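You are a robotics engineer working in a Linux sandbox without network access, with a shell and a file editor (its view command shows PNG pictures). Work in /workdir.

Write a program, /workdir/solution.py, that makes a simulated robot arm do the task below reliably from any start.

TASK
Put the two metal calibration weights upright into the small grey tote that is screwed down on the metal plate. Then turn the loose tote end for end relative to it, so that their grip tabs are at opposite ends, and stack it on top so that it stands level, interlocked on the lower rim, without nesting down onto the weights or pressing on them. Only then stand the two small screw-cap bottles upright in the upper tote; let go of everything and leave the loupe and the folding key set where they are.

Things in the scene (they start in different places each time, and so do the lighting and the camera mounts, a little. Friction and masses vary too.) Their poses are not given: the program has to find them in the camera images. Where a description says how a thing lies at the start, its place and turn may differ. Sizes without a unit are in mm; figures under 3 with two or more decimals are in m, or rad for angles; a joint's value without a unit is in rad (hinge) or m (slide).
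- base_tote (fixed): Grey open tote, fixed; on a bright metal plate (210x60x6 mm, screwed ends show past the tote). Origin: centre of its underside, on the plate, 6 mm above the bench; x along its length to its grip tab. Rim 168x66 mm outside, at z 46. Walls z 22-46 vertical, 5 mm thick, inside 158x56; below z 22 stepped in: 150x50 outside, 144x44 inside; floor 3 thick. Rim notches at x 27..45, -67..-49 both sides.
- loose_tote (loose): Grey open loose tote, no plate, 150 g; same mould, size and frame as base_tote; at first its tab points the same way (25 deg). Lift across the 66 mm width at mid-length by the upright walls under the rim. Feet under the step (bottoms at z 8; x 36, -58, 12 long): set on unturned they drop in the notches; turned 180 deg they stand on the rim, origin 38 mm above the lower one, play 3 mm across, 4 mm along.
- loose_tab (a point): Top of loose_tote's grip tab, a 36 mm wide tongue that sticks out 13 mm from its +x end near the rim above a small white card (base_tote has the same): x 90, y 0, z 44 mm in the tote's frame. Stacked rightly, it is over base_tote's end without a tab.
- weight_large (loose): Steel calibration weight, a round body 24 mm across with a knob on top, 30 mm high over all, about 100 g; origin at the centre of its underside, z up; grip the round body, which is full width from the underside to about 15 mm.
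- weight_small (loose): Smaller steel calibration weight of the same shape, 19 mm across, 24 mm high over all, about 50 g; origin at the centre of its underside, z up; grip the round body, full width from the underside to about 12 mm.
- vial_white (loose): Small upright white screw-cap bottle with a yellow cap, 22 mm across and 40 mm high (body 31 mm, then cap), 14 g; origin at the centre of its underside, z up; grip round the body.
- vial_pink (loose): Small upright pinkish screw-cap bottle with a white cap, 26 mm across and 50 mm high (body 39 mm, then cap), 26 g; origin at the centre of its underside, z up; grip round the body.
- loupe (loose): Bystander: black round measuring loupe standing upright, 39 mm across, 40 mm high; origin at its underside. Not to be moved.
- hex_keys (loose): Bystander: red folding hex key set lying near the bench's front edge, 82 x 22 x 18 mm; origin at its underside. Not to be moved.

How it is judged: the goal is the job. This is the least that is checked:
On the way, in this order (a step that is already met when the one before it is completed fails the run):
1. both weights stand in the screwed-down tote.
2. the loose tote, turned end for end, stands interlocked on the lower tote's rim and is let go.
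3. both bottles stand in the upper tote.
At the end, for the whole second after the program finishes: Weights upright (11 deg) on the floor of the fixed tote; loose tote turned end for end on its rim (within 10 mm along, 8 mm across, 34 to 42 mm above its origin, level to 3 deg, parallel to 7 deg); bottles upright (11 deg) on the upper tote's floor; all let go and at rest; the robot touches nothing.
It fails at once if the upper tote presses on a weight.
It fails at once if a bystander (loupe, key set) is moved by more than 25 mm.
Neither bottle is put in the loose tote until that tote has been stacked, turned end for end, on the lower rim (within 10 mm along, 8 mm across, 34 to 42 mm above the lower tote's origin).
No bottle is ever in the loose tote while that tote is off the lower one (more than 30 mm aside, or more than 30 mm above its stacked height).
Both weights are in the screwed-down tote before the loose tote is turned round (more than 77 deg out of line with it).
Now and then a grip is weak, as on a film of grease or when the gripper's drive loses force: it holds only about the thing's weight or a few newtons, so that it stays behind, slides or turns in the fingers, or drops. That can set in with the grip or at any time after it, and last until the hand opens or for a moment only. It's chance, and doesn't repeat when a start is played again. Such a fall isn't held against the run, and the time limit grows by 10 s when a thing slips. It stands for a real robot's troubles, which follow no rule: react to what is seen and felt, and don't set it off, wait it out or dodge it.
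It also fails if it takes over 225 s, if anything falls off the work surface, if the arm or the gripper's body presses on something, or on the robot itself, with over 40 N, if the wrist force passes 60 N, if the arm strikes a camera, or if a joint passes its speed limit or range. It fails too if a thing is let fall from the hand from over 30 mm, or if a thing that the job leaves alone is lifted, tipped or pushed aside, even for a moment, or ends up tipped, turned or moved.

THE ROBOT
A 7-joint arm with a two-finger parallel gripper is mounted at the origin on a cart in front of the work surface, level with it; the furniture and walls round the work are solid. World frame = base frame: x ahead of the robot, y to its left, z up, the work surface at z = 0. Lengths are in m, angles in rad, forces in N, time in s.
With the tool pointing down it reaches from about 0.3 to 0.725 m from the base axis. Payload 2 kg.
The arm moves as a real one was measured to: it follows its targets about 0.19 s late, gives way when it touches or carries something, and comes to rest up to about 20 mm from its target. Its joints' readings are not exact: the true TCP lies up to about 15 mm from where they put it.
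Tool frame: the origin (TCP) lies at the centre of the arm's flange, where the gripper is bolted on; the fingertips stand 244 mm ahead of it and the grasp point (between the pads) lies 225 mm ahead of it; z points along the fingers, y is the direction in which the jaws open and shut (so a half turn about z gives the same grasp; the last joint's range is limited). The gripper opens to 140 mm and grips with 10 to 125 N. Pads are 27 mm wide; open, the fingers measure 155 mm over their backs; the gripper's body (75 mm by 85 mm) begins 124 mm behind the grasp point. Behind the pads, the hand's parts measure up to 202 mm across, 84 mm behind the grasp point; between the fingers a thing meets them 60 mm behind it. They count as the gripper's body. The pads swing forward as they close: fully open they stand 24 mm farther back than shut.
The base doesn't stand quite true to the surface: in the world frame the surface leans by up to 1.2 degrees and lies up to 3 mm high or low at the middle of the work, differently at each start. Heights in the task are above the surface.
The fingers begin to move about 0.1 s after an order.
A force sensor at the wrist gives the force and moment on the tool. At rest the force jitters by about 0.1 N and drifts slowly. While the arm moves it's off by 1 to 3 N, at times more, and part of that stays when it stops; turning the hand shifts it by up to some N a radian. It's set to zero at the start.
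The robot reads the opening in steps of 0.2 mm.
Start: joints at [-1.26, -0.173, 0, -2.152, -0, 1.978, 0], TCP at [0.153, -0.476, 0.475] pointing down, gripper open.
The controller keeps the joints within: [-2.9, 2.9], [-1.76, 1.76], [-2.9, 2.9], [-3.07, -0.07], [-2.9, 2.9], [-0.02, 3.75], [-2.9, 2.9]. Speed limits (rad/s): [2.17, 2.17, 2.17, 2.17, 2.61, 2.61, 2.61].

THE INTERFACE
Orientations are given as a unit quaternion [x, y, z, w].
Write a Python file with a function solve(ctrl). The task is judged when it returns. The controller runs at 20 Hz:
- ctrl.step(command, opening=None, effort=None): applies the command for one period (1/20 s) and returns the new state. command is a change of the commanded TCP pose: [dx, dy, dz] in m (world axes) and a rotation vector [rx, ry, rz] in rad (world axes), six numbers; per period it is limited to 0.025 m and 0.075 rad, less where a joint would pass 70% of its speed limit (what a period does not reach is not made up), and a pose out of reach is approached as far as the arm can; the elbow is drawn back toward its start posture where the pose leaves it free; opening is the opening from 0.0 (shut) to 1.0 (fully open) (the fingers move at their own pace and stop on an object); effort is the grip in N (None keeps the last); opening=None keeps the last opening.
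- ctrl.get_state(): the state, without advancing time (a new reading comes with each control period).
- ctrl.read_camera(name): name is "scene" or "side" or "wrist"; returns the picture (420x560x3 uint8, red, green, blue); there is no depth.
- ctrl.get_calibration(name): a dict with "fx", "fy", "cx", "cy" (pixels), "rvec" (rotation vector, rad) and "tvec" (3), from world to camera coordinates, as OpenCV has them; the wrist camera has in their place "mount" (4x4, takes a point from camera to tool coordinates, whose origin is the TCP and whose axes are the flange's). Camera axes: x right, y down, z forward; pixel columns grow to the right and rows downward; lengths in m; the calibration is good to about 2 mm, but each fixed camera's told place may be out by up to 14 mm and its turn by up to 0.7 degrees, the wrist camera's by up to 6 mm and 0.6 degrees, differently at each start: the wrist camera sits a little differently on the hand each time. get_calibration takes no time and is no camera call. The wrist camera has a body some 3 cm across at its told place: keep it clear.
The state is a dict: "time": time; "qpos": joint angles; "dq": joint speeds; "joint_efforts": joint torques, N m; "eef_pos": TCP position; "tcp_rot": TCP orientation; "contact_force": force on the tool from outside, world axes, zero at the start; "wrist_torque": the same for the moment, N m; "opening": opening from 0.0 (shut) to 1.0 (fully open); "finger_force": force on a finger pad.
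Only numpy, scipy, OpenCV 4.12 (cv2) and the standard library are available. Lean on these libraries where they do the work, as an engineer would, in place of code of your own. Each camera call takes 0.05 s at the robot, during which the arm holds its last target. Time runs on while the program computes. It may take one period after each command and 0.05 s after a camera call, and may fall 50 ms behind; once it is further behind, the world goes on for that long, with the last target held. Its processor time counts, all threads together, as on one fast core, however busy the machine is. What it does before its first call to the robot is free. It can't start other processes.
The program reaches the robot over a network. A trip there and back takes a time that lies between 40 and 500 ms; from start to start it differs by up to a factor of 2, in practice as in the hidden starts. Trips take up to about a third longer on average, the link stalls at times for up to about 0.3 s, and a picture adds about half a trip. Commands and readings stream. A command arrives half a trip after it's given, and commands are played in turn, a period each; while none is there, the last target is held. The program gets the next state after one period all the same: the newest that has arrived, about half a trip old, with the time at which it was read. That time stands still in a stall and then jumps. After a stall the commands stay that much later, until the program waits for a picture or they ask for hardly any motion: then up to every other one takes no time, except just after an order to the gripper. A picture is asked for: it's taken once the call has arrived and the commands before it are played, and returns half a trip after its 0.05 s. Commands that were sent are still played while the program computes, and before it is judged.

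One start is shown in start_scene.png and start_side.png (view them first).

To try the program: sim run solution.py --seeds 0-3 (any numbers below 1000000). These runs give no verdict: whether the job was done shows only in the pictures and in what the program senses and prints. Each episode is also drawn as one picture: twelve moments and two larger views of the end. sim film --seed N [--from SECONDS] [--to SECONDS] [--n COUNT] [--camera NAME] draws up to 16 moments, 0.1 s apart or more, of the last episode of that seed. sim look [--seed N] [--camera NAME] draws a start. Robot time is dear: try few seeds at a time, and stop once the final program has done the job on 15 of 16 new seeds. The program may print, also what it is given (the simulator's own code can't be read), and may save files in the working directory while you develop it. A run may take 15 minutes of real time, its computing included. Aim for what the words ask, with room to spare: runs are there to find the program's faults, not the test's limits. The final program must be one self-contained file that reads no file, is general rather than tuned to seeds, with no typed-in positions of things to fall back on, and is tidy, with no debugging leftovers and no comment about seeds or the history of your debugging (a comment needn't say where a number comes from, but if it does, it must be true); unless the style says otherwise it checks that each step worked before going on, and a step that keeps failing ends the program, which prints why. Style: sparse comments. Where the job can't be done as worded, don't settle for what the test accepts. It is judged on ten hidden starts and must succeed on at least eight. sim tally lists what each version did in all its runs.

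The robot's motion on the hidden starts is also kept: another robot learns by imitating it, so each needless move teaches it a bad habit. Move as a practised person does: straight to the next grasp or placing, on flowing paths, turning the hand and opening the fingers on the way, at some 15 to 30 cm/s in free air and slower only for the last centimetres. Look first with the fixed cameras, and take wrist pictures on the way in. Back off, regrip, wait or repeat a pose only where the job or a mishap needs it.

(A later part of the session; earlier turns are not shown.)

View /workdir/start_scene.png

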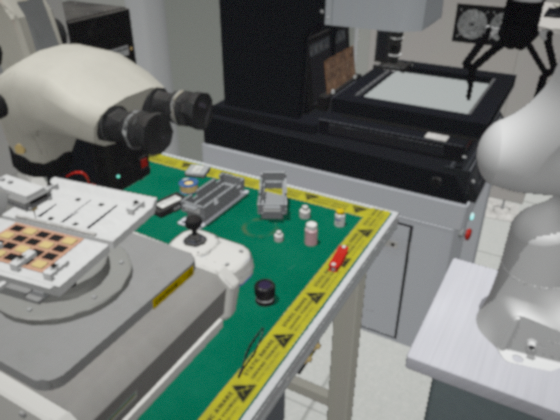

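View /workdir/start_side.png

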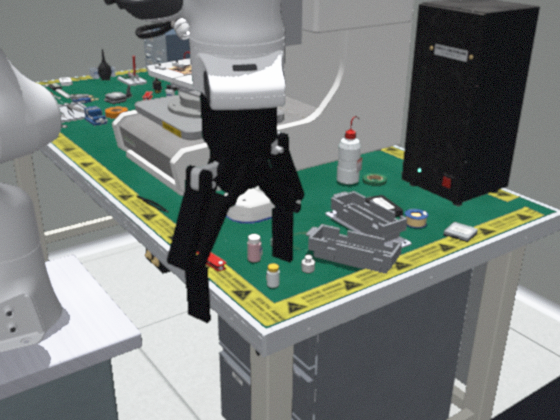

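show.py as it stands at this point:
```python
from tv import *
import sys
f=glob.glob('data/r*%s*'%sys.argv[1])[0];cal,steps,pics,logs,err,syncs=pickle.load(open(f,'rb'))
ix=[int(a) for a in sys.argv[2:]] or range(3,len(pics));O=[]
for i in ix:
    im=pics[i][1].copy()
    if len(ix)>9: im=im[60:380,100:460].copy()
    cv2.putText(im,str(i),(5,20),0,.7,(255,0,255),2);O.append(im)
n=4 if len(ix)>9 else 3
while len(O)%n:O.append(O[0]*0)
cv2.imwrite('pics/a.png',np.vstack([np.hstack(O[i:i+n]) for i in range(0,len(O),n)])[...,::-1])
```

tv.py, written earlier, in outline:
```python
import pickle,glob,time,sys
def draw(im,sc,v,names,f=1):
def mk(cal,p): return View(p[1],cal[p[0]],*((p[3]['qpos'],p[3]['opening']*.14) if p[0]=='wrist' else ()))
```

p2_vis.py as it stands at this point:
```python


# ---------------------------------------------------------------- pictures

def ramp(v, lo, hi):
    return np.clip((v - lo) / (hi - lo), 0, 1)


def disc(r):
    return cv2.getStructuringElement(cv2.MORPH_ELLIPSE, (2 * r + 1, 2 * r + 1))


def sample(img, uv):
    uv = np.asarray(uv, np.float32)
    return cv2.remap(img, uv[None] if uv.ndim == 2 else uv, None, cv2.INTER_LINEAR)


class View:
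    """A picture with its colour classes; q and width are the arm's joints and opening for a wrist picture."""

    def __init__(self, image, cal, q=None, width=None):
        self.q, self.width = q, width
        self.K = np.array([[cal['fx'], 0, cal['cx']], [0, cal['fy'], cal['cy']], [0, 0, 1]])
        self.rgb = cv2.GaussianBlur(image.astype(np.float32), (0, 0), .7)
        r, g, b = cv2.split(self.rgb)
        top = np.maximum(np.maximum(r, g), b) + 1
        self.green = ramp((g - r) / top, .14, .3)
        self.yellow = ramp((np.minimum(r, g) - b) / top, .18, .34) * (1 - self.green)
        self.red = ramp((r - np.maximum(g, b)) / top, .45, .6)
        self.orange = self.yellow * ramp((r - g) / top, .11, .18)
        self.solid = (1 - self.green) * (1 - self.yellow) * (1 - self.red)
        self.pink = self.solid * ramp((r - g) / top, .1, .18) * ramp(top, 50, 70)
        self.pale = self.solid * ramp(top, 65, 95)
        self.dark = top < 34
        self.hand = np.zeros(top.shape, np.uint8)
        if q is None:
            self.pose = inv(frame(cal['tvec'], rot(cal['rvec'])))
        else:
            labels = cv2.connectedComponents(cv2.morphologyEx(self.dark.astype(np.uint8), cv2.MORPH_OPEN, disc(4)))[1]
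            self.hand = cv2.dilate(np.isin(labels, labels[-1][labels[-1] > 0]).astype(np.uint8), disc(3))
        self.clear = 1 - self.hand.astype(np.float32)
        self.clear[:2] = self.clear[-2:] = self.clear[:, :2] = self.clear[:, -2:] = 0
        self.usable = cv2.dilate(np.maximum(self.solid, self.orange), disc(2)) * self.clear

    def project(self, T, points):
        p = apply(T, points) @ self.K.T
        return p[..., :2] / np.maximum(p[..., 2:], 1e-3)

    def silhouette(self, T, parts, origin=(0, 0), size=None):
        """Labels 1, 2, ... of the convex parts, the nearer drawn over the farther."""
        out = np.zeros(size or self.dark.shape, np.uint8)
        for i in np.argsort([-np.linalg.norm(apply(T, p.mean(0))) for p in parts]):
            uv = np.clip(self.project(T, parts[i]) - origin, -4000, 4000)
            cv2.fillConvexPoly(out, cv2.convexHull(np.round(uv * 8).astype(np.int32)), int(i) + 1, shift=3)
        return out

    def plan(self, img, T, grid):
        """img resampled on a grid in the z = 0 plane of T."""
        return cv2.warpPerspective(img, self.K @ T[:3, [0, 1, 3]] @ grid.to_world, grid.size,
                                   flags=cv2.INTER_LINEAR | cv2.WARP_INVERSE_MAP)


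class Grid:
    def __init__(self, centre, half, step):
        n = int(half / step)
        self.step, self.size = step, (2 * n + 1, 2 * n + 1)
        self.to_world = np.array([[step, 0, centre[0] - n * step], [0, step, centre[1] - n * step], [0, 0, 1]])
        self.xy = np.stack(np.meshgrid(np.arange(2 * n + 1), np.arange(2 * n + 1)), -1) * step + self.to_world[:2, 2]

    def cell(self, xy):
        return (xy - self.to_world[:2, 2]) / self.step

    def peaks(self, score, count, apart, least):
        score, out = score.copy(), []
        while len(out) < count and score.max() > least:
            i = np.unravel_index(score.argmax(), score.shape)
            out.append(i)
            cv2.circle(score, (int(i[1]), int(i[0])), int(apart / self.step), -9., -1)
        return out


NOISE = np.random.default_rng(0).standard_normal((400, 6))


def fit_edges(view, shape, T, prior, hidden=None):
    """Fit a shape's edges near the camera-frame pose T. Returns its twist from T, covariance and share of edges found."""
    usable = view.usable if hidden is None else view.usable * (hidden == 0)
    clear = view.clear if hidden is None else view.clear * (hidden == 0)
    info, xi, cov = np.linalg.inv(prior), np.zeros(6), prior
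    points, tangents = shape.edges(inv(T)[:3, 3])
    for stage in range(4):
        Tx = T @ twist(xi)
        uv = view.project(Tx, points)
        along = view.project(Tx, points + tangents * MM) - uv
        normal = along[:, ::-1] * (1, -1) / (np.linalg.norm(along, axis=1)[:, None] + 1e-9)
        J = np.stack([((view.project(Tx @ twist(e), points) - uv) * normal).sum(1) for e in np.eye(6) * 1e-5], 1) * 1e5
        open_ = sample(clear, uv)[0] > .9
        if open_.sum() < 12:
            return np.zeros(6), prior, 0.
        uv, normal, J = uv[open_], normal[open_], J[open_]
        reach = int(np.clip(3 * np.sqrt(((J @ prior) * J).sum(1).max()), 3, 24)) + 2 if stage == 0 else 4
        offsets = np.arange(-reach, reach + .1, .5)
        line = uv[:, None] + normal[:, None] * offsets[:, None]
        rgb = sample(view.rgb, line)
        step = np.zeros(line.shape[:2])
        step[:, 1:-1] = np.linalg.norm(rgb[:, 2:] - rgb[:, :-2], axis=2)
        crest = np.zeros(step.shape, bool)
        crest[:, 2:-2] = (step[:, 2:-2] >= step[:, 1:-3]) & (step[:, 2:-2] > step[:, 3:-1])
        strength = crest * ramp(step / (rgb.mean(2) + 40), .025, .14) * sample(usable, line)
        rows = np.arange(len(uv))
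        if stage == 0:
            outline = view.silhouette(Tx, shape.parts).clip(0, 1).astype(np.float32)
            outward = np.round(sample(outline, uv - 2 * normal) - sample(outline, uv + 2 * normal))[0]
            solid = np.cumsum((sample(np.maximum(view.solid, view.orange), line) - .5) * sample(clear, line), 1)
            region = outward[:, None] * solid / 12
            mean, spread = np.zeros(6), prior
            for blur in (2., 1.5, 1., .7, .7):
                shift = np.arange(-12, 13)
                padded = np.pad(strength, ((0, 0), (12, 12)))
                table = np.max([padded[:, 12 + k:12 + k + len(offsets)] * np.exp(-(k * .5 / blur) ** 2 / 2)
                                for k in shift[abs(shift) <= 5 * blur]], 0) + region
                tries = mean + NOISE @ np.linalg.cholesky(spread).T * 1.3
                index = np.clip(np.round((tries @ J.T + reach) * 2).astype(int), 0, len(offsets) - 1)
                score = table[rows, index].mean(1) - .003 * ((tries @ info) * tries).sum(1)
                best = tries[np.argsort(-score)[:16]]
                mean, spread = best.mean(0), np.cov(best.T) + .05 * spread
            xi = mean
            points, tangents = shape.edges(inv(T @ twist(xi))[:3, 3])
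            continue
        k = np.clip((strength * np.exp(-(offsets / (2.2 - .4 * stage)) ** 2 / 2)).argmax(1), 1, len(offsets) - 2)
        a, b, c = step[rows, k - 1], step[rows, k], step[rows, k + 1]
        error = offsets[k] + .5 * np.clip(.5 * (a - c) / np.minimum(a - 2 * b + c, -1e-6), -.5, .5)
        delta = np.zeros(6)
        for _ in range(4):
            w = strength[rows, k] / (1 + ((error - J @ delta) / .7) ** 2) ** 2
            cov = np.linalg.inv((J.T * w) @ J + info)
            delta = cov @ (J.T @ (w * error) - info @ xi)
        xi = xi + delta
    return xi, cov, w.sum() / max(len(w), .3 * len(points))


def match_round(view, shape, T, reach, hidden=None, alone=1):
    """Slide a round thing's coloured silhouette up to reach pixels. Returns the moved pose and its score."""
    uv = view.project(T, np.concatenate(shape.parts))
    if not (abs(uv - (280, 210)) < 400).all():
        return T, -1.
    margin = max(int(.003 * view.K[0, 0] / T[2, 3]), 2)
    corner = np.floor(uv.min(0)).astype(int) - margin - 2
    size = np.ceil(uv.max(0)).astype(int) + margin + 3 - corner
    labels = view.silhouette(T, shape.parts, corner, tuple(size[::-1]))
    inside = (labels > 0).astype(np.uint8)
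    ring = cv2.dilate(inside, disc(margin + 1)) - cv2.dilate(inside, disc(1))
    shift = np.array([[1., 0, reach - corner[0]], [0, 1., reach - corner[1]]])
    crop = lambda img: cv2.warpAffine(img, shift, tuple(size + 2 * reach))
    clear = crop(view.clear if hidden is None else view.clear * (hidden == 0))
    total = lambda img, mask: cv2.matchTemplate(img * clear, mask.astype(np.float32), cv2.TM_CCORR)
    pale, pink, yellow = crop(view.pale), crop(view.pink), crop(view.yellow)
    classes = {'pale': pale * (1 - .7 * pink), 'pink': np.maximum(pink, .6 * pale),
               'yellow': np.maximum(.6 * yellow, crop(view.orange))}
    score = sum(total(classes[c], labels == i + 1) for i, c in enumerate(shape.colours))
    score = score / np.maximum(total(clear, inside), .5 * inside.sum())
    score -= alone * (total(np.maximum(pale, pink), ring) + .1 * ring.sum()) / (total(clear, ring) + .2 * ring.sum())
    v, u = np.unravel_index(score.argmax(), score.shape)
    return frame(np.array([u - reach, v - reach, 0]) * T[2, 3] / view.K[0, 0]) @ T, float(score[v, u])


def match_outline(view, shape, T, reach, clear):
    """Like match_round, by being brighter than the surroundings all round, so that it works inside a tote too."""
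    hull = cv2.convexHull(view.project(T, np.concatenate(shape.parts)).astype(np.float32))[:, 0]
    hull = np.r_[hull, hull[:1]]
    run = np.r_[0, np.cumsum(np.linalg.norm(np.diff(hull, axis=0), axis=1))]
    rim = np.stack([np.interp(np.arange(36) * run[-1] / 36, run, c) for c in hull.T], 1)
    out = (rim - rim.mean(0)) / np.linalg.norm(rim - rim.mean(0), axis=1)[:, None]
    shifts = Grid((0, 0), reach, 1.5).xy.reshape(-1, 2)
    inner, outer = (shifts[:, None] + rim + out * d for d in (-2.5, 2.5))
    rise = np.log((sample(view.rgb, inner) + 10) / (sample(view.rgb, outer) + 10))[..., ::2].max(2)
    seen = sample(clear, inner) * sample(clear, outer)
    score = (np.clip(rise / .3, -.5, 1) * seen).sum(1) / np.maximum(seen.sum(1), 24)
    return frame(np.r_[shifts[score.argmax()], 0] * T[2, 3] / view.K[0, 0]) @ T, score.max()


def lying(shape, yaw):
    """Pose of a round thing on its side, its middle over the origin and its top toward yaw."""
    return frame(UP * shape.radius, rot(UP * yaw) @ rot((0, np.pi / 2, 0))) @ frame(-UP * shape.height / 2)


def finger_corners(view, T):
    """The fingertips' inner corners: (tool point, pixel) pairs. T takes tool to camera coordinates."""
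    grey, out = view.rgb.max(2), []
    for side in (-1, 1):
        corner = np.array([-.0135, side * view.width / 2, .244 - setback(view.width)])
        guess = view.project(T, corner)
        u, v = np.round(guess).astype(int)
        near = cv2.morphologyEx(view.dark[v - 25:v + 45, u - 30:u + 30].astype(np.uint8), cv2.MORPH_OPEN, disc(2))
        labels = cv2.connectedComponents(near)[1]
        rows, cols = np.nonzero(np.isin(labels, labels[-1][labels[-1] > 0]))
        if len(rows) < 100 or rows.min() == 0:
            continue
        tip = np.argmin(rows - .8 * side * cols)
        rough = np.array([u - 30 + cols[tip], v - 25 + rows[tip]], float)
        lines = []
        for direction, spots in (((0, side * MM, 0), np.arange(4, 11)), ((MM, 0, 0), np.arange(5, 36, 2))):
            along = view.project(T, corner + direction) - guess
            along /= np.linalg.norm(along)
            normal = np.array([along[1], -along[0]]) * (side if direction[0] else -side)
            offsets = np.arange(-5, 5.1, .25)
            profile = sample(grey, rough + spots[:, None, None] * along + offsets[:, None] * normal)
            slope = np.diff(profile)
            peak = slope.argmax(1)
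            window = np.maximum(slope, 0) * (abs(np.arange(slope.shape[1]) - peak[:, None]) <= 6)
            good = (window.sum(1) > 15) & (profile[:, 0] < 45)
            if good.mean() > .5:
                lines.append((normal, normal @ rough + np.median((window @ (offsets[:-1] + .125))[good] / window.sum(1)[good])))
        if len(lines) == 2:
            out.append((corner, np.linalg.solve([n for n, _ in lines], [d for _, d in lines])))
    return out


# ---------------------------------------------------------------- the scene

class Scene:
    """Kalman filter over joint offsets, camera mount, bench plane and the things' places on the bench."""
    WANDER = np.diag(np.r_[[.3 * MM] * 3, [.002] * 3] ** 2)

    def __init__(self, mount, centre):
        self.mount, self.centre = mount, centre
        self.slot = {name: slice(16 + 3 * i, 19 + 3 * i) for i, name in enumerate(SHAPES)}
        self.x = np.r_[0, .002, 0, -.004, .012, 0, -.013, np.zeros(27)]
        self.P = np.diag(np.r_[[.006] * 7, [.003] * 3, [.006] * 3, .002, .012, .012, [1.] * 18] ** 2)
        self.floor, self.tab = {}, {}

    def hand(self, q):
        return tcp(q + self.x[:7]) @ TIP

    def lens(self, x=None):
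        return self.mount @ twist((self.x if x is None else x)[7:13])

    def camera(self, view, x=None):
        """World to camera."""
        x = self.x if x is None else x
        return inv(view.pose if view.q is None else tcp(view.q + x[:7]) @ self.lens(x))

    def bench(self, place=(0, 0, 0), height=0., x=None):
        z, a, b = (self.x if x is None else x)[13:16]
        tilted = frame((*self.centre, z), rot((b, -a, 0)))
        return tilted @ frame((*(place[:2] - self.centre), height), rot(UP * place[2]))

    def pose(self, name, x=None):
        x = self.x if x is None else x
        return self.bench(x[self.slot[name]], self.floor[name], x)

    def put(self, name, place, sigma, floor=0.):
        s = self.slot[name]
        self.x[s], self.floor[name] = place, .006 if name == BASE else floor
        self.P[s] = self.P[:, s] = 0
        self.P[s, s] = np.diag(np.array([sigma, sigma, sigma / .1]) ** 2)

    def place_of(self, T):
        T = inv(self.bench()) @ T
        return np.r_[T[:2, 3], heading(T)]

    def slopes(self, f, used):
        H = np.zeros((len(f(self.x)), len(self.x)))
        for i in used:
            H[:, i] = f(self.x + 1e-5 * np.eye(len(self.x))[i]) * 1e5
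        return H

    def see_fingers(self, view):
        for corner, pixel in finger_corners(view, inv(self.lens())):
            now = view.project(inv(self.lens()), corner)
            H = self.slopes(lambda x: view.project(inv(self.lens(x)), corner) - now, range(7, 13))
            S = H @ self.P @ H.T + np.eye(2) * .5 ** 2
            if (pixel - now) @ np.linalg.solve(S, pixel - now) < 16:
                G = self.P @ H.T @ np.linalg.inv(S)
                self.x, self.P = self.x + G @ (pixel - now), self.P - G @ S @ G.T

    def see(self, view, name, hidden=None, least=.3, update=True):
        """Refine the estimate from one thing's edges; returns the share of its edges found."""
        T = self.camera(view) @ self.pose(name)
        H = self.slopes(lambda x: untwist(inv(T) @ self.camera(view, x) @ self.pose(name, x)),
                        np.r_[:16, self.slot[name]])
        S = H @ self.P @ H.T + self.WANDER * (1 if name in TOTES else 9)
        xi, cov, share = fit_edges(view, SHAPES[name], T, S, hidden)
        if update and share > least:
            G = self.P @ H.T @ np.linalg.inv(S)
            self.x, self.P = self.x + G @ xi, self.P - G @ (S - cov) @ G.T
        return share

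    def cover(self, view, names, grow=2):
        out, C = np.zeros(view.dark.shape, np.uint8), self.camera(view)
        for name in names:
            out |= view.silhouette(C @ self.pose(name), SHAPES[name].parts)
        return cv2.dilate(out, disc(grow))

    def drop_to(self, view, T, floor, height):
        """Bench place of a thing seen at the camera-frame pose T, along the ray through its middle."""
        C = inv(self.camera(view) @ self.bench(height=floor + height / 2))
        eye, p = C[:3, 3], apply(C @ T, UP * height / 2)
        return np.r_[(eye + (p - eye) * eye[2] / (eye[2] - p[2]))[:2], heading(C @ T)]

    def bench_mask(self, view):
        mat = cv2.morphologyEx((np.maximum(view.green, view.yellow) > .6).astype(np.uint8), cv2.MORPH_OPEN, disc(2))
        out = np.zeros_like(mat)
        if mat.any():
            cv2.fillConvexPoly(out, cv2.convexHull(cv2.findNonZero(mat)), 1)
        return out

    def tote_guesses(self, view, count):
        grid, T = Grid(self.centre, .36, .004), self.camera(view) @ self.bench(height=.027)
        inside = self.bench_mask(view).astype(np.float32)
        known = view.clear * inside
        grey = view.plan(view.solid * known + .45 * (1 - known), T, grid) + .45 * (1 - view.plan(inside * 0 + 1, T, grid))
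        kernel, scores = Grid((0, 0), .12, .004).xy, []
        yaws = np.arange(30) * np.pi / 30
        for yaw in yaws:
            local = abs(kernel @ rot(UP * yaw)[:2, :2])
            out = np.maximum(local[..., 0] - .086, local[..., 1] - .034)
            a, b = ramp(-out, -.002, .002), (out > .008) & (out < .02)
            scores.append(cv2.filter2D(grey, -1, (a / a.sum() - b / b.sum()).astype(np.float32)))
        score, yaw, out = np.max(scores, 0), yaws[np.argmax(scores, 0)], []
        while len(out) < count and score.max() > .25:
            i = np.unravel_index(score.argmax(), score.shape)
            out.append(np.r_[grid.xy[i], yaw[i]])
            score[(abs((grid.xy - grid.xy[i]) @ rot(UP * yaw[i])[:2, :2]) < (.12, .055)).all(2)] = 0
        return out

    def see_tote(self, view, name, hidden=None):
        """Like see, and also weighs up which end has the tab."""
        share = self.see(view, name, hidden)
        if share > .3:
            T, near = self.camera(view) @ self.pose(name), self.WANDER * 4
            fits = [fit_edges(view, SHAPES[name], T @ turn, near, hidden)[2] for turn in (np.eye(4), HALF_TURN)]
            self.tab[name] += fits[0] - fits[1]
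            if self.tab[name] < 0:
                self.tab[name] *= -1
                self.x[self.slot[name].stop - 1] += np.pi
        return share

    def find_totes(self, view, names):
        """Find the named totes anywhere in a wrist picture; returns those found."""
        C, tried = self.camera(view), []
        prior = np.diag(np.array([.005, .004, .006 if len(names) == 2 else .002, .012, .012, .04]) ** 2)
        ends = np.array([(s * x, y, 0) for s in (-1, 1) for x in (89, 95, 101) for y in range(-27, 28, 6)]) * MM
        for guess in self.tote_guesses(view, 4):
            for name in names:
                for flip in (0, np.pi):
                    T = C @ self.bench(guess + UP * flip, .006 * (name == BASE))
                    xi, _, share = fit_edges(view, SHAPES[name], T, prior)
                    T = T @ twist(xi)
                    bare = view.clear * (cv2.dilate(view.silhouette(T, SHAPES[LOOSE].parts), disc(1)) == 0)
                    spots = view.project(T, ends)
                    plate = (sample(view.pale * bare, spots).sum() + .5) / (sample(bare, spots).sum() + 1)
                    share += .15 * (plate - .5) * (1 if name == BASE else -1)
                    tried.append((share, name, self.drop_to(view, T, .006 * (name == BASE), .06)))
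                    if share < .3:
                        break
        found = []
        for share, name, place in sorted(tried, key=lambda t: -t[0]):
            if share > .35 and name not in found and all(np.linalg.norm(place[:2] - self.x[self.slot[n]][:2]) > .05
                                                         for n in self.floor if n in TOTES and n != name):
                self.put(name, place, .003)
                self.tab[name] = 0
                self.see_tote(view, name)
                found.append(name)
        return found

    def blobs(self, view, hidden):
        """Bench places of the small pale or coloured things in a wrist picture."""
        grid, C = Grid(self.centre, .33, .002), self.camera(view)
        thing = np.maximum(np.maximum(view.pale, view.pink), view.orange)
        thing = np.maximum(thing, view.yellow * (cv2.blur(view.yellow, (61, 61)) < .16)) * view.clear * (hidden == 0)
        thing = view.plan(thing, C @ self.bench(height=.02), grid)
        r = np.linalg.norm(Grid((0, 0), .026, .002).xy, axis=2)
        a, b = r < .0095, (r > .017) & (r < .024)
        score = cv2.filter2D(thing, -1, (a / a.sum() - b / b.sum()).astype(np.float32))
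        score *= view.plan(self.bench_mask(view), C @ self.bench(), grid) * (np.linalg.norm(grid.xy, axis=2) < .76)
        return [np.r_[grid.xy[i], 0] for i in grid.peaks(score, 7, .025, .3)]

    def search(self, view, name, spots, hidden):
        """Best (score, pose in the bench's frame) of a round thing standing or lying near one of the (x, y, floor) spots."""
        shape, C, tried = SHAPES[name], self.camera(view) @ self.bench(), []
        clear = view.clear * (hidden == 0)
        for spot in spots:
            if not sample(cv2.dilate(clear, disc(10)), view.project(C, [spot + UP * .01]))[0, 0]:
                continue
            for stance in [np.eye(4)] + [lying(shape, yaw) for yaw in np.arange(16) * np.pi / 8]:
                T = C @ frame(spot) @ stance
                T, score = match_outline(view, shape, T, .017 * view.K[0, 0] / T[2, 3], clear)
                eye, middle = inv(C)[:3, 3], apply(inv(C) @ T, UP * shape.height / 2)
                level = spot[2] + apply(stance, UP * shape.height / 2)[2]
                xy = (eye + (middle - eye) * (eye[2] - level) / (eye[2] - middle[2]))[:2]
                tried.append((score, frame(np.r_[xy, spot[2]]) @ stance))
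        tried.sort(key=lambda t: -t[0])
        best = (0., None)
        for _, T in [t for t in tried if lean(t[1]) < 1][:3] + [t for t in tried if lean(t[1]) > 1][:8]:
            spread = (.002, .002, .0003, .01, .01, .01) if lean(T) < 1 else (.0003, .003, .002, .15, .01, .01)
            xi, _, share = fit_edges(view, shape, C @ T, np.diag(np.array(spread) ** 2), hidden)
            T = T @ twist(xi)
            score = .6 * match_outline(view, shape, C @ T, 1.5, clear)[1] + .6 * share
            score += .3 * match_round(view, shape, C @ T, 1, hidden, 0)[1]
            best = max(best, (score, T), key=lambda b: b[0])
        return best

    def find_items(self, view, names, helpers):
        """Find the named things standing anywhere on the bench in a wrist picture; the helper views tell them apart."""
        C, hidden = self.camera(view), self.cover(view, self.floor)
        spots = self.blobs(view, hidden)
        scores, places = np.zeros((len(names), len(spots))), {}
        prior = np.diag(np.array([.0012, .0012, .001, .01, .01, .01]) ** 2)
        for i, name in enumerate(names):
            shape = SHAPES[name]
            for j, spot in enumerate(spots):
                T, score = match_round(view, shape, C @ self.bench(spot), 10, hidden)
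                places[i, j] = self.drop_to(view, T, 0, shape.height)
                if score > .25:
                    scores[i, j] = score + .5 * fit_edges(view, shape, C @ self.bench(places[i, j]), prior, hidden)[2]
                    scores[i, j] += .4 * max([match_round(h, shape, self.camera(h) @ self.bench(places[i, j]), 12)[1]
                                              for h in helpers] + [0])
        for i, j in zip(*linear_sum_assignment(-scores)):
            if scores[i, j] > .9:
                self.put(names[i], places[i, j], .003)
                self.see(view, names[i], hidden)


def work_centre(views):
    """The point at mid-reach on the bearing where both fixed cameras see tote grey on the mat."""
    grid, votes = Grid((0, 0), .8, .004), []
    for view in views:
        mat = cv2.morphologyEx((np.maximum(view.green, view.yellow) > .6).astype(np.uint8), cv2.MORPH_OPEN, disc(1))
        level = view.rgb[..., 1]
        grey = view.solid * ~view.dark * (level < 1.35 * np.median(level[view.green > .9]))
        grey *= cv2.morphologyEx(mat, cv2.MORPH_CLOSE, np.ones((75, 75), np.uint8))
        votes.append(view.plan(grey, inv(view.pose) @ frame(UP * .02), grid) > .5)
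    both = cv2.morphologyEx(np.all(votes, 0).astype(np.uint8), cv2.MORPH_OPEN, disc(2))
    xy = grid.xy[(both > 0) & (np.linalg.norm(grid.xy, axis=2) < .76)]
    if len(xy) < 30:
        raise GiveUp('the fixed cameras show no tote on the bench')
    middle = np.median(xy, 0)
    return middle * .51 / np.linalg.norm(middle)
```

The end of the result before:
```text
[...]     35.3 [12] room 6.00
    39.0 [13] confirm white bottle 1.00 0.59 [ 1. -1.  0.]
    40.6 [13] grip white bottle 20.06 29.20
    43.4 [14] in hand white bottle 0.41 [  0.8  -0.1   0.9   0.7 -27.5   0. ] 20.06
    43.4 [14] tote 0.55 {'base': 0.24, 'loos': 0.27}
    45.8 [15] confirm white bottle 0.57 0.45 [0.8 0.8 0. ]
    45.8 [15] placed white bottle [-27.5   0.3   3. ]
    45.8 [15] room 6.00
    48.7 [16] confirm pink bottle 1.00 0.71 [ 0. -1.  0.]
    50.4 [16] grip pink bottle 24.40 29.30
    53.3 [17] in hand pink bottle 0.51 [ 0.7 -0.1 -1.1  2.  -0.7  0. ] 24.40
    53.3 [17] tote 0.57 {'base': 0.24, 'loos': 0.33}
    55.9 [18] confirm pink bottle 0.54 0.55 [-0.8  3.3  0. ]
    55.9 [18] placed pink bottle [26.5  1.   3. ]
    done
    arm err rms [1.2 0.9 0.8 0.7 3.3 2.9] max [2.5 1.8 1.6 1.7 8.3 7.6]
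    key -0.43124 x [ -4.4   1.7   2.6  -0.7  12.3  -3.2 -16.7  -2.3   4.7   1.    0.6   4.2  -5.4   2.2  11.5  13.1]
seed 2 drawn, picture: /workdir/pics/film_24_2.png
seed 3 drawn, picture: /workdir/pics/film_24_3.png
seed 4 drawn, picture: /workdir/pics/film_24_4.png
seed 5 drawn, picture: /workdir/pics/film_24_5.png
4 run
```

```bash
cd /workdir; python3 show.py 44790 2 4 7 12 13 14 15 16 21; python3 -c "
from tv import *
for k in ('44790','46101'):
  cal,steps,pics,logs,err,syncs=pickle.load(open('data/r-0.%s.pkl'%k,'rb'))
  for e,k in zip(err,syncs): print(k,'%.1f'%steps[k-1][2]['time'],e)
"
```

View /workdir/pics/a.png

```text
47 3.5 [ 1.51  0.56  1.22  0.64 -2.27  4.32]
78 6.5 [ 0.5  -0.13 -0.19  0.    0.34 -0.33]
109 8.7 [ 0.73 -0.38  0.21  0.77 -2.86 -1.04]
139 10.2 [ 2.4  -0.88 -0.83 -0.45 -0.57 -2.99]
173 12.8 [ 0.77 -1.22  0.32  0.75 -4.45 -4.98]
211 15.4 [-0.35  0.39 -1.29  1.31  0.33 -0.1 ]
244 17.8 [ 0.81 -0.41  1.26  0.81 -2.49 -0.87]
279 19.5 [ 1.4  -0.74 -0.68  1.21  0.08 -1.05]
314 22.2 [ 0.74 -0.98  1.59  0.04 -4.36 -5.06]
362 25.4 [  0.17  -2.62   0.24  -0.01 -14.08  -4.06]
395 27.9 [ 0.23 -0.1  -0.01  2.38 -0.33  1.09]
473 31.8 [-2.    0.93 -1.66  1.89 -1.49  3.73]
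499 34.1 [-0.34 -0.48  1.69  0.03  2.61  0.17]
505 35.1 [-0.11 -0.34 -0.03  0.39  1.8   0.21]
562 38.7 [-0.06 -0.6  -0.23  0.41 -1.06 -0.24]
568 39.9 [ 0.09  0.16  0.    0.34 -0.02  0.06]
606 42.7 [ 1.77 -0.27  0.62  1.54 -2.06 -1.  ]
643 45.8 [ 0.32  0.05  0.72  0.72 -1.78 -0.43]
676 48.3 [ 0.31  0.13  0.12  0.8  -1.79  0.57]
713 50.1 [ 1.53 -0.32 -0.16  1.93 -0.04 -0.54]
747 52.6 [ 1.1  -1.09  2.21 -0.1  -5.05 -4.96]
784 55.3 [ 0.52  0.01 -0.7   0.93 -1.12 -0.74]
818 57.7 [ 0.83 -0.53  0.6  -0.22 -3.19 -2.35]
852 59.4 [ 2.22 -0.65 -0.48  0.18 -0.21 -1.41]
886 61.9 [ 0.51 -1.29  0.45  0.21 -3.88 -2.14]
48 3.4 [ 1.39  0.24  1.14  0.72 -2.05  4.19]
80 6.3 [ 0.49 -0.11  0.4  -0.18 -0.74  0.52]
109 8.5 [ 1.    0.02  0.39  0.59 -2.74  0.73]
142 10.2 [ 2.25  0.24 -0.51  1.1  -1.24 -3.63]
176 12.6 [ 0.98 -1.3   0.23  0.7  -5.16 -5.09]
208 14.9 [ 0.27  0.52 -1.11  1.22 -1.19 -2.12]
238 17.0 [ 0.72 -0.72  0.61  0.31 -3.33 -2.96]
269 18.6 [ 2.19 -1.08 -0.49 -0.58 -0.86 -2.36]
303 21.0 [ 0.72 -0.06  0.58  0.8  -3.92 -0.52]
352 24.1 [  0.27  -2.52   0.19   0.49 -14.95  -1.6 ]
385 26.5 [ 0.47 -0.51  1.03  1.22 -2.87  1.95]
417 28.1 [-2.26 -0.15  0.76  1.44 -4.44 -0.12]
443 30.0 [ 0.44 -0.75  2.02  2.73 -1.64  2.71]
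449 31.0 [-0.01 -0.01  0.   -0.03 -0.   -0.02]
506 34.5 [ 0.28 -0.15 -0.25  1.55 -1.32 -0.6 ]
538 36.9 [ 0.41  0.02  0.06  0.76 -1.95  0.37]
575 38.7 [ 1.71 -0.6  -0.24  1.25 -0.43 -1.25]
609 41.2 [ 1.1  -0.67  1.37  0.63 -5.53 -1.29]
650 44.0 [ 0.44 -0.05 -0.54  0.8  -0.47 -0.22]
683 46.2 [ 0.85 -0.47  1.3   0.77 -2.63 -1.04]
726 48.4 [ 1.6  -0.19 -0.33  1.58 -0.47 -1.41]
760 50.8 [ 0.71 -1.02  0.32  0.72 -4.17 -4.13]
```

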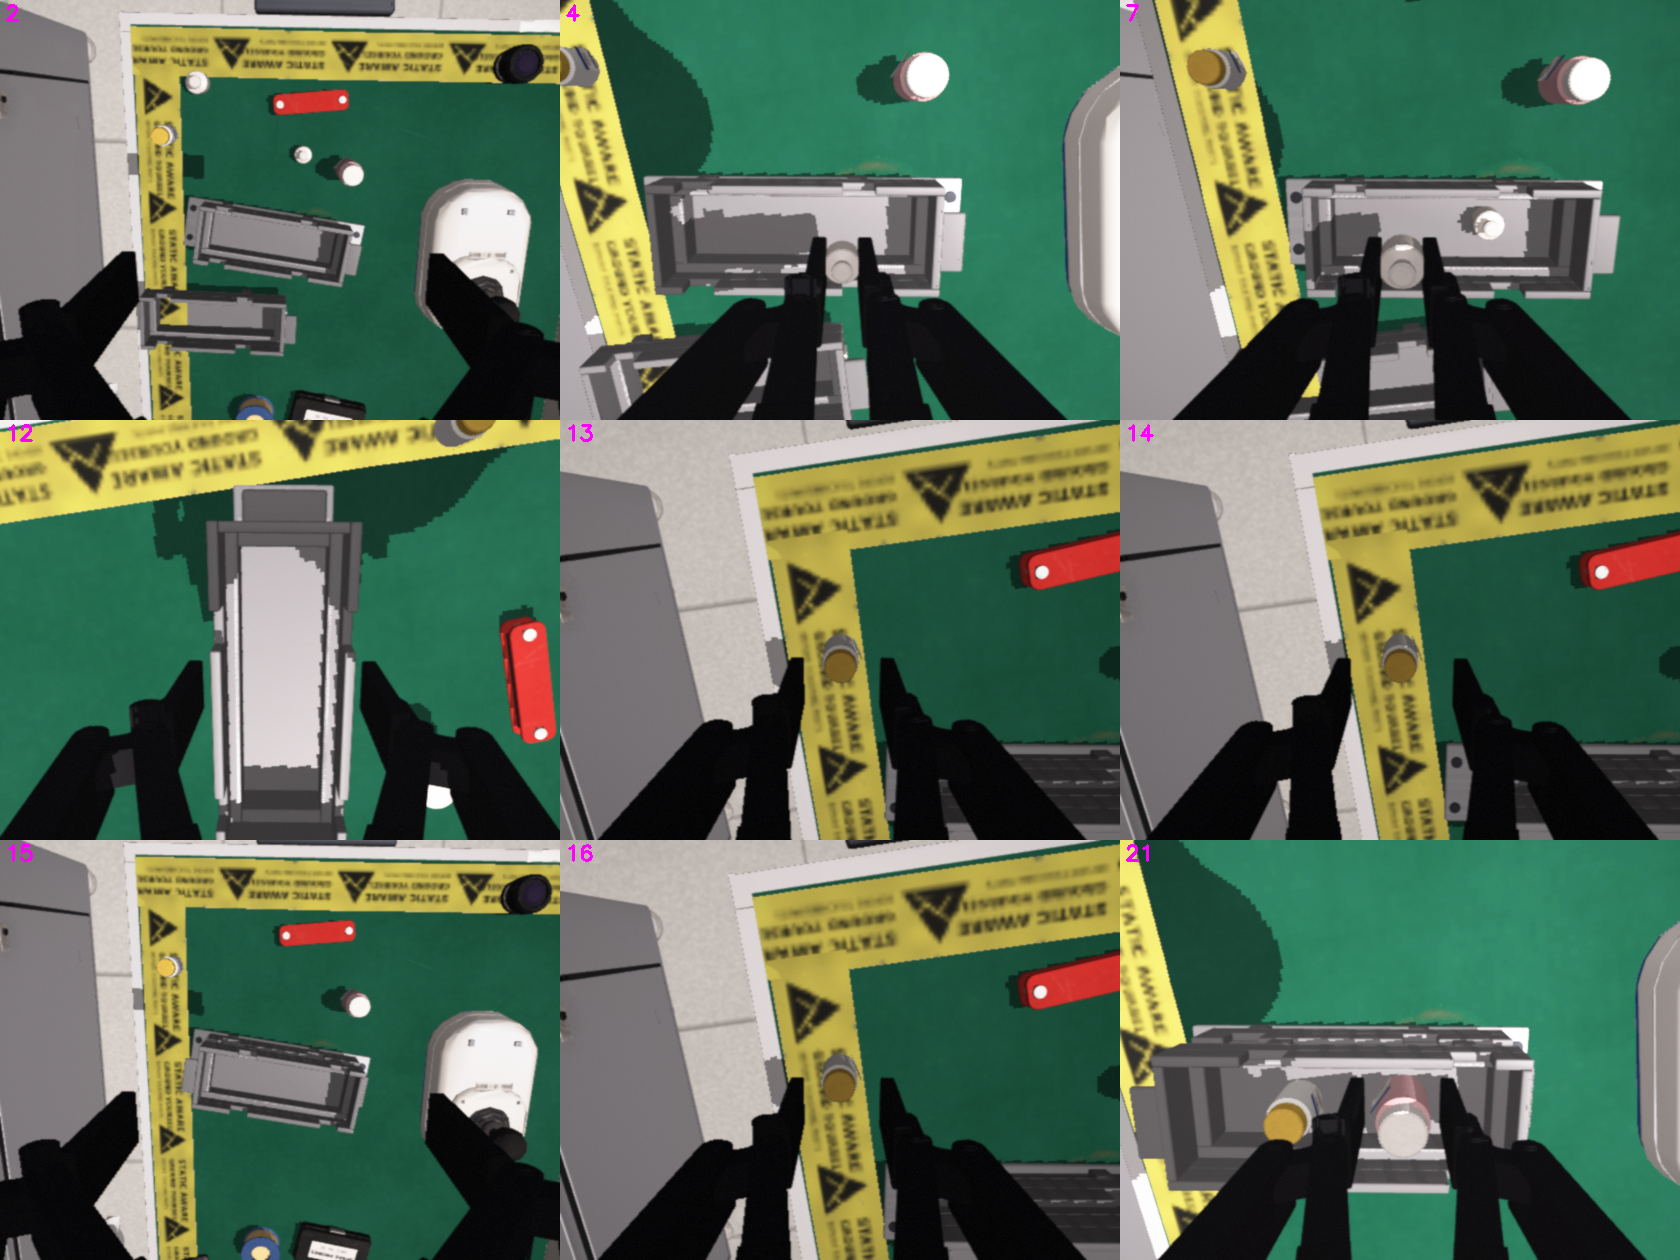

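```bash
cd /workdir; python3 - <<'E'
s=open('p2_vis.py').read()
s=s.replace("""    seen = sample(clear, inner)""","""    contrast = sample(view.thing, inner) - sample(view.thing, outer)
    seen = sample(clear, inner)""").replace("(np.clip(rise / .3, -.5, 1) * seen)","(np.clip(np.where(contrast > .3, np.maximum(rise / .3, contrast), rise / .3), -.5, 1) * seen)")
s=s.replace("""        self.dark = top < 34
""","""        self.thing = np.maximum(np.maximum(self.pale, self.pink), self.orange)
        self.dark = top < 34
""").replace("""        thing = np.maximum(np.maximum(view.pale, view.pink), view.orange)
        thing = np.maximum(thing, view""","""        thing = np.maximum(view.thing, view""")
s=s.replace("by being brighter than the surroundings all round, so that it works inside a tote too.","but by standing out from the surroundings all round, so that it works inside a tote too.")
s=s.replace('''def lying(''','''def fit_held(view, name, C, held, narrowed):
    """Pose in the hand of a thing that may have slid or turned between the pads; narrowed if the jaws have closed in."""
    shape = SHAPES[name]
    spread = np.diag(np.array([.0015, .0007, .002, .01, .04, .01]) ** 2)

    def fit(slide, turn):
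        T = frame(UP * (slide - .01), rot((0, turn, 0))) @ frame(UP * .01) @ held
        xi, _, share = fit_edges(view, shape, C @ T, spread)
        T = T @ twist(xi)
        change = untwist(inv(held) @ T)
        return share - 10 * max(change[2] - .002, 0) - 15 * max(abs(change[0]) - .003, 0) * (name in ITEMS), T

    slides = np.arange(0, held[2, 3] * -1 + shape.height - .004, .005)
    if narrowed and name in ITEMS:
        slides = slides[slides > shape.cylinders[0, 2] - held[2, 3] - .003]
    if not len(slides):
        slides = np.zeros(1)
    first = fit(slides[0], 0)
    if first[0] > .5 and not narrowed:
        return first
    turns = (0, -.13, .13, -.28, .28) if name == LOOSE else (0,) if shape.height < .035 else (0, -.25, .25)
    best = max((fit(s, t) for s in slides for t in turns), key=lambda f: f[0])
    return best if best[0] > first[0] + (0 if narrowed else .07) else first


def lying(''')
s=s.replace("held[2, 3] * -1 + shape.height - .004","shape.height - held[2, 3]")
open('p2_vis.py','w').write(s)
E
cat > th.py <<'E'
from tv import *
import re
rng=np.random.default_rng(0)
for f in sorted(glob.glob('data/r*')):
    cal,steps,pics,logs,err,syncs=pickle.load(open(f,'rb'))
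    for l in logs:
        m=re.match(r'\S+ \[(\d+)\] in hand (\w+ \w+)',l)
        if not m: continue
        i,n=int(m[1]),m[2];p=pics[i];v=mk(cal,p);sc=Scene(cal['wrist']['mount'],p[4][3]);sc.x=p[4][0];C=inv(sc.lens())@TIP
        z=.018-setback(.066) if n==LOOSE else .0035 if 'weight' in n else .005
        H=[frame(UP*z,down(0))]+[frame(UP*z,down(np.pi))]*(n==LOOSE)
        t=time.process_time();sh,T=max([fit_held(v,n,C,h,False) for h in H],key=lambda a:a[0]);t=time.process_time()-t
        o=[]
        for sl,tu in [(.009,0),(.013,0)] if 'weight' in n else [(.012,0),(.022,0),(.005,.2)]:
            h=inv(frame(UP*(sl-.01),rot((0,tu,0)))@frame(UP*.01))@T
            s2,T2=fit_held(v,n,C,h,False);e=untwist(inv(T)@T2);o+=['|',e[[0,2,4]]*[1000,1000,57]]
        print(f[7:13],i,n,'%.2f %.2fs'%(sh,t),T[:3,3]*1000-UP*z*1000,'%.1f'%np.degrees(np.pi-lean(T)),*o)
E
export OMP_NUM_THREADS=1 OPENBLAS_NUM_THREADS=1; python3 th.py | sort -k3,4 -s
```

```text
0.4312 4 large weight 0.37 0.04s [-0.73 -0.14  1.13] 0.3 | [ 0.32 -1.04  0.12] | [ 0.56 -1.69  0.09]
0.4398 4 large weight 0.23 0.04s [-1.31 -0.09  0.05] 2.0 | [-2.71  7.78 -0.79] | [-3.66 10.8  -1.73]
0.4479 7 large weight 0.44 0.04s [-1.79 -0.1   0.46] 0.4 | [ 2.67 -9.42  1.3 ] | [  2.9  -10.23   1.42]
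0.4529 7 large weight 0.33 0.04s [-0.57 -0.03 -0.39] 0.0 | [-1.9   6.46 -2.77] | [-0.7   2.43 -1.34]
0.4556 4 large weight 0.34 0.05s [-1.66  0.18  0.53] 0.5 | [-2.66  7.5  -2.4 ] | [-3.44 10.09 -2.93]
0.4610 4 large weight 0.41 0.04s [-0.95  0.08  0.87] 0.7 | [ 0.34 -0.72 -0.19] | [ 0.57 -1.38 -0.16]
0.4312 10 loose tote 0.65 0.02s [-1.15 -0.11 -0.32] 0.1 | [-0.15  1.17 -1.15] | [-0.04 -0.15  0.09] | [ 0.15  0.46 -0.21]
0.4312 11 loose tote 0.65 0.02s [-1.19 -0.15 -0.47] 0.2 | [-0.26  0.65 -0.85] | [ 0.03  0.14 -0.05] | [ 0.06  0.24 -0.09]
0.4398 10 loose tote 0.43 0.99s [-1.    0.15 -0.54] 0.2 | [ 0.08  0.12 -0.12] | [-0.03 -0.09  0.04] | [ 0.09  0.18 -0.14]
0.4398 11 loose tote 0.37 0.98s [-0.93  0.16 -0.3 ] 0.3 | [-0.05 -0.11  0.04] | [-0.05 -0.11  0.04] | [-0.03 -0.1   0.03]
0.4479 10 loose tote 0.56 0.52s [ 0.54 -0.26 -1.05] 0.1 | [ 0.25  1.08 -0.38] | [ 0.18  0.55 -0.29] | [ 0.46  0.92 -0.64]
0.4479 11 loose tote 0.58 0.03s [ 0.42 -0.29 -1.41] 0.4 | [ 0.12  0.32 -0.18] | [-0.01  0.1   0.03] | [ 0.38  0.54 -0.48]
0.4529 10 loose tote 0.36 0.96s [ 2.77  0.41 -1.25] 0.5 | [-1.03  2.36  0.67] | [-0.    0.12  0.04] | [-0.67  1.88  1.34]
0.4529 11 loose tote 0.35 0.98s [ 2.14  0.4  -1.87] 0.4 | [-0.64  2.22  0.84] | [ 0.66 -0.79  0.02] | [ 0.62 -0.81  0.08]
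0.4556 10 loose tote 0.65 0.03s [-1.68  0.11 -0.83] 0.2 | [ 0.28  0.86 -0.38] | [ 0.12  0.33 -0.17] | [-0.05 -0.17  0.1 ]
0.4556 11 loose tote 0.60 0.03s [-1.7  0.1 -0.9] 0.2 | [ 0.32  1.02 -0.4 ] | [ 0.15  0.42 -0.2 ] | [ 0.12  0.4  -0.16]
0.4610 10 loose tote 0.62 0.03s [-1.3  -0.2  -1.51] 0.5 | [-0.37  1.11  0.53] | [-0.15  0.4   0.19] | [ 0.02 -0.05 -0.05]
0.4610 11 loose tote 0.58 0.03s [-1.32 -0.19 -1.34] 0.5 | [-0.37  1.35  0.56] | [ 0.26 -0.67 -0.32] | [-0.12  0.4   0.12]
0.4312 17 pink bottle 0.65 0.01s [-0.07  0.    1.65] 0.2 | [ 0.38 -1.51  0.21] | [ 0.38 -1.51  0.21] | [ 0.22 -0.49 -0.08]
0.4398 14 pink bottle 0.57 0.01s [-1.1  -0.02  0.42] 0.1 | [-0.29  1.   -0.22] | [-0.29  1.   -0.22] | [-0.04  0.21 -0.08]
0.4479 20 pink bottle 0.65 0.01s [0.1  0.01 1.51] 0.6 | [-0.05  0.21 -0.06] | [-0.05  0.21 -0.06] | [ 0.16 -0.34 -0.03]
0.4529 14 pink bottle 0.39 0.16s [-0.26 -0.05  0.72] 0.3 | [-2.67 10.44 -3.28] | [-4.83 18.94 -5.71] | [ 0.09 -0.09 -0.08]
0.4556 14 pink bottle 0.65 0.01s [-1.06  0.04  1.32] 0.1 | [-0.2   0.38  0.05] | [-0.2   0.38  0.05] | [ 0.13 -0.25 -0.04]
0.4610 17 pink bottle 0.65 0.01s [-0.42  0.11  2.2 ] 0.3 | [-0.01 -0.08  0.02] | [-0.01 -0.08  0.02] | [ 0.58 -0.83 -0.34]
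0.4312 7 small weight 0.38 0.04s [-0.15 -0.21  0.51] 0.1 | [ 0.26 -0.92  0.2 ] | [ 0.47 -1.58  0.24]
0.4398 7 small weight 0.26 0.03s [-1.94  0.07  0.3 ] 0.3 | [-2.46  7.1  -0.34] | [-1.03  2.64  0.16]
0.4479 4 small weight 0.38 0.03s [-0.76 -0.14  0.47] 0.3 | [ 1.42 -4.93  1.26] | [ 1.63 -5.71  1.56]
0.4529 4 small weight 0.32 0.03s [-0.92 -0.   -0.14] 0.1 | [-2.12  6.77 -2.  ] | [-0.8   2.33 -0.39]
0.4556 7 small weight 0.39 0.04s [-2.27  0.17  1.49] 0.5 | [-2.62  6.87 -0.46] | [-1.22  2.58  0.69]
0.4610 7 small weight 0.39 0.04s [-0.93  0.13  0.92] 0.4 | [ 0.3  -0.9   0.04] | [ 0.59 -1.64 -0.02]
0.4312 14 white bottle 0.65 0.00s [ 0.17  0.11 -0.48] 1.7 | [-0.14  1.3  -0.5 ] | [-0.14  1.3  -0.5 ] | [ 0.32  0.38 -0.74]
0.4398 17 white bottle 0.47 0.14s [-1.56  0.02 -0.74] 0.1 | [-0.61  2.21 -0.57] | [-0.61  2.21 -0.57] | [-1.03  3.89 -1.1 ]
0.4479 17 white bottle 0.84 0.01s [-0.46 -0.07 -0.04] 1.3 | [-0.28  1.09 -0.27] | [-0.28  1.09 -0.27] | [ 0.05  0.22 -0.26]
0.4529 17 white bottle 0.45 0.13s [-0.27 -0.07 -0.21] 0.2 | [-2.74 10.23 -3.24] | [-5.26 19.59 -6.09] | [-0.11  0.6  -0.31]
0.4556 17 white bottle 0.51 0.01s [-1.28  0.01 -0.5 ] 0.3 | [-0.56  1.88 -0.27] | [-0.56  1.88 -0.27] | [-1.02  3.91 -0.91]
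0.4610 14 white bottle 0.64 0.01s [-0.42  0.06 -0.49] 0.8 | [-0.34  1.44 -0.31] | [-0.34  1.44 -0.31] | [ 1.04  0.69 -1.99]
```

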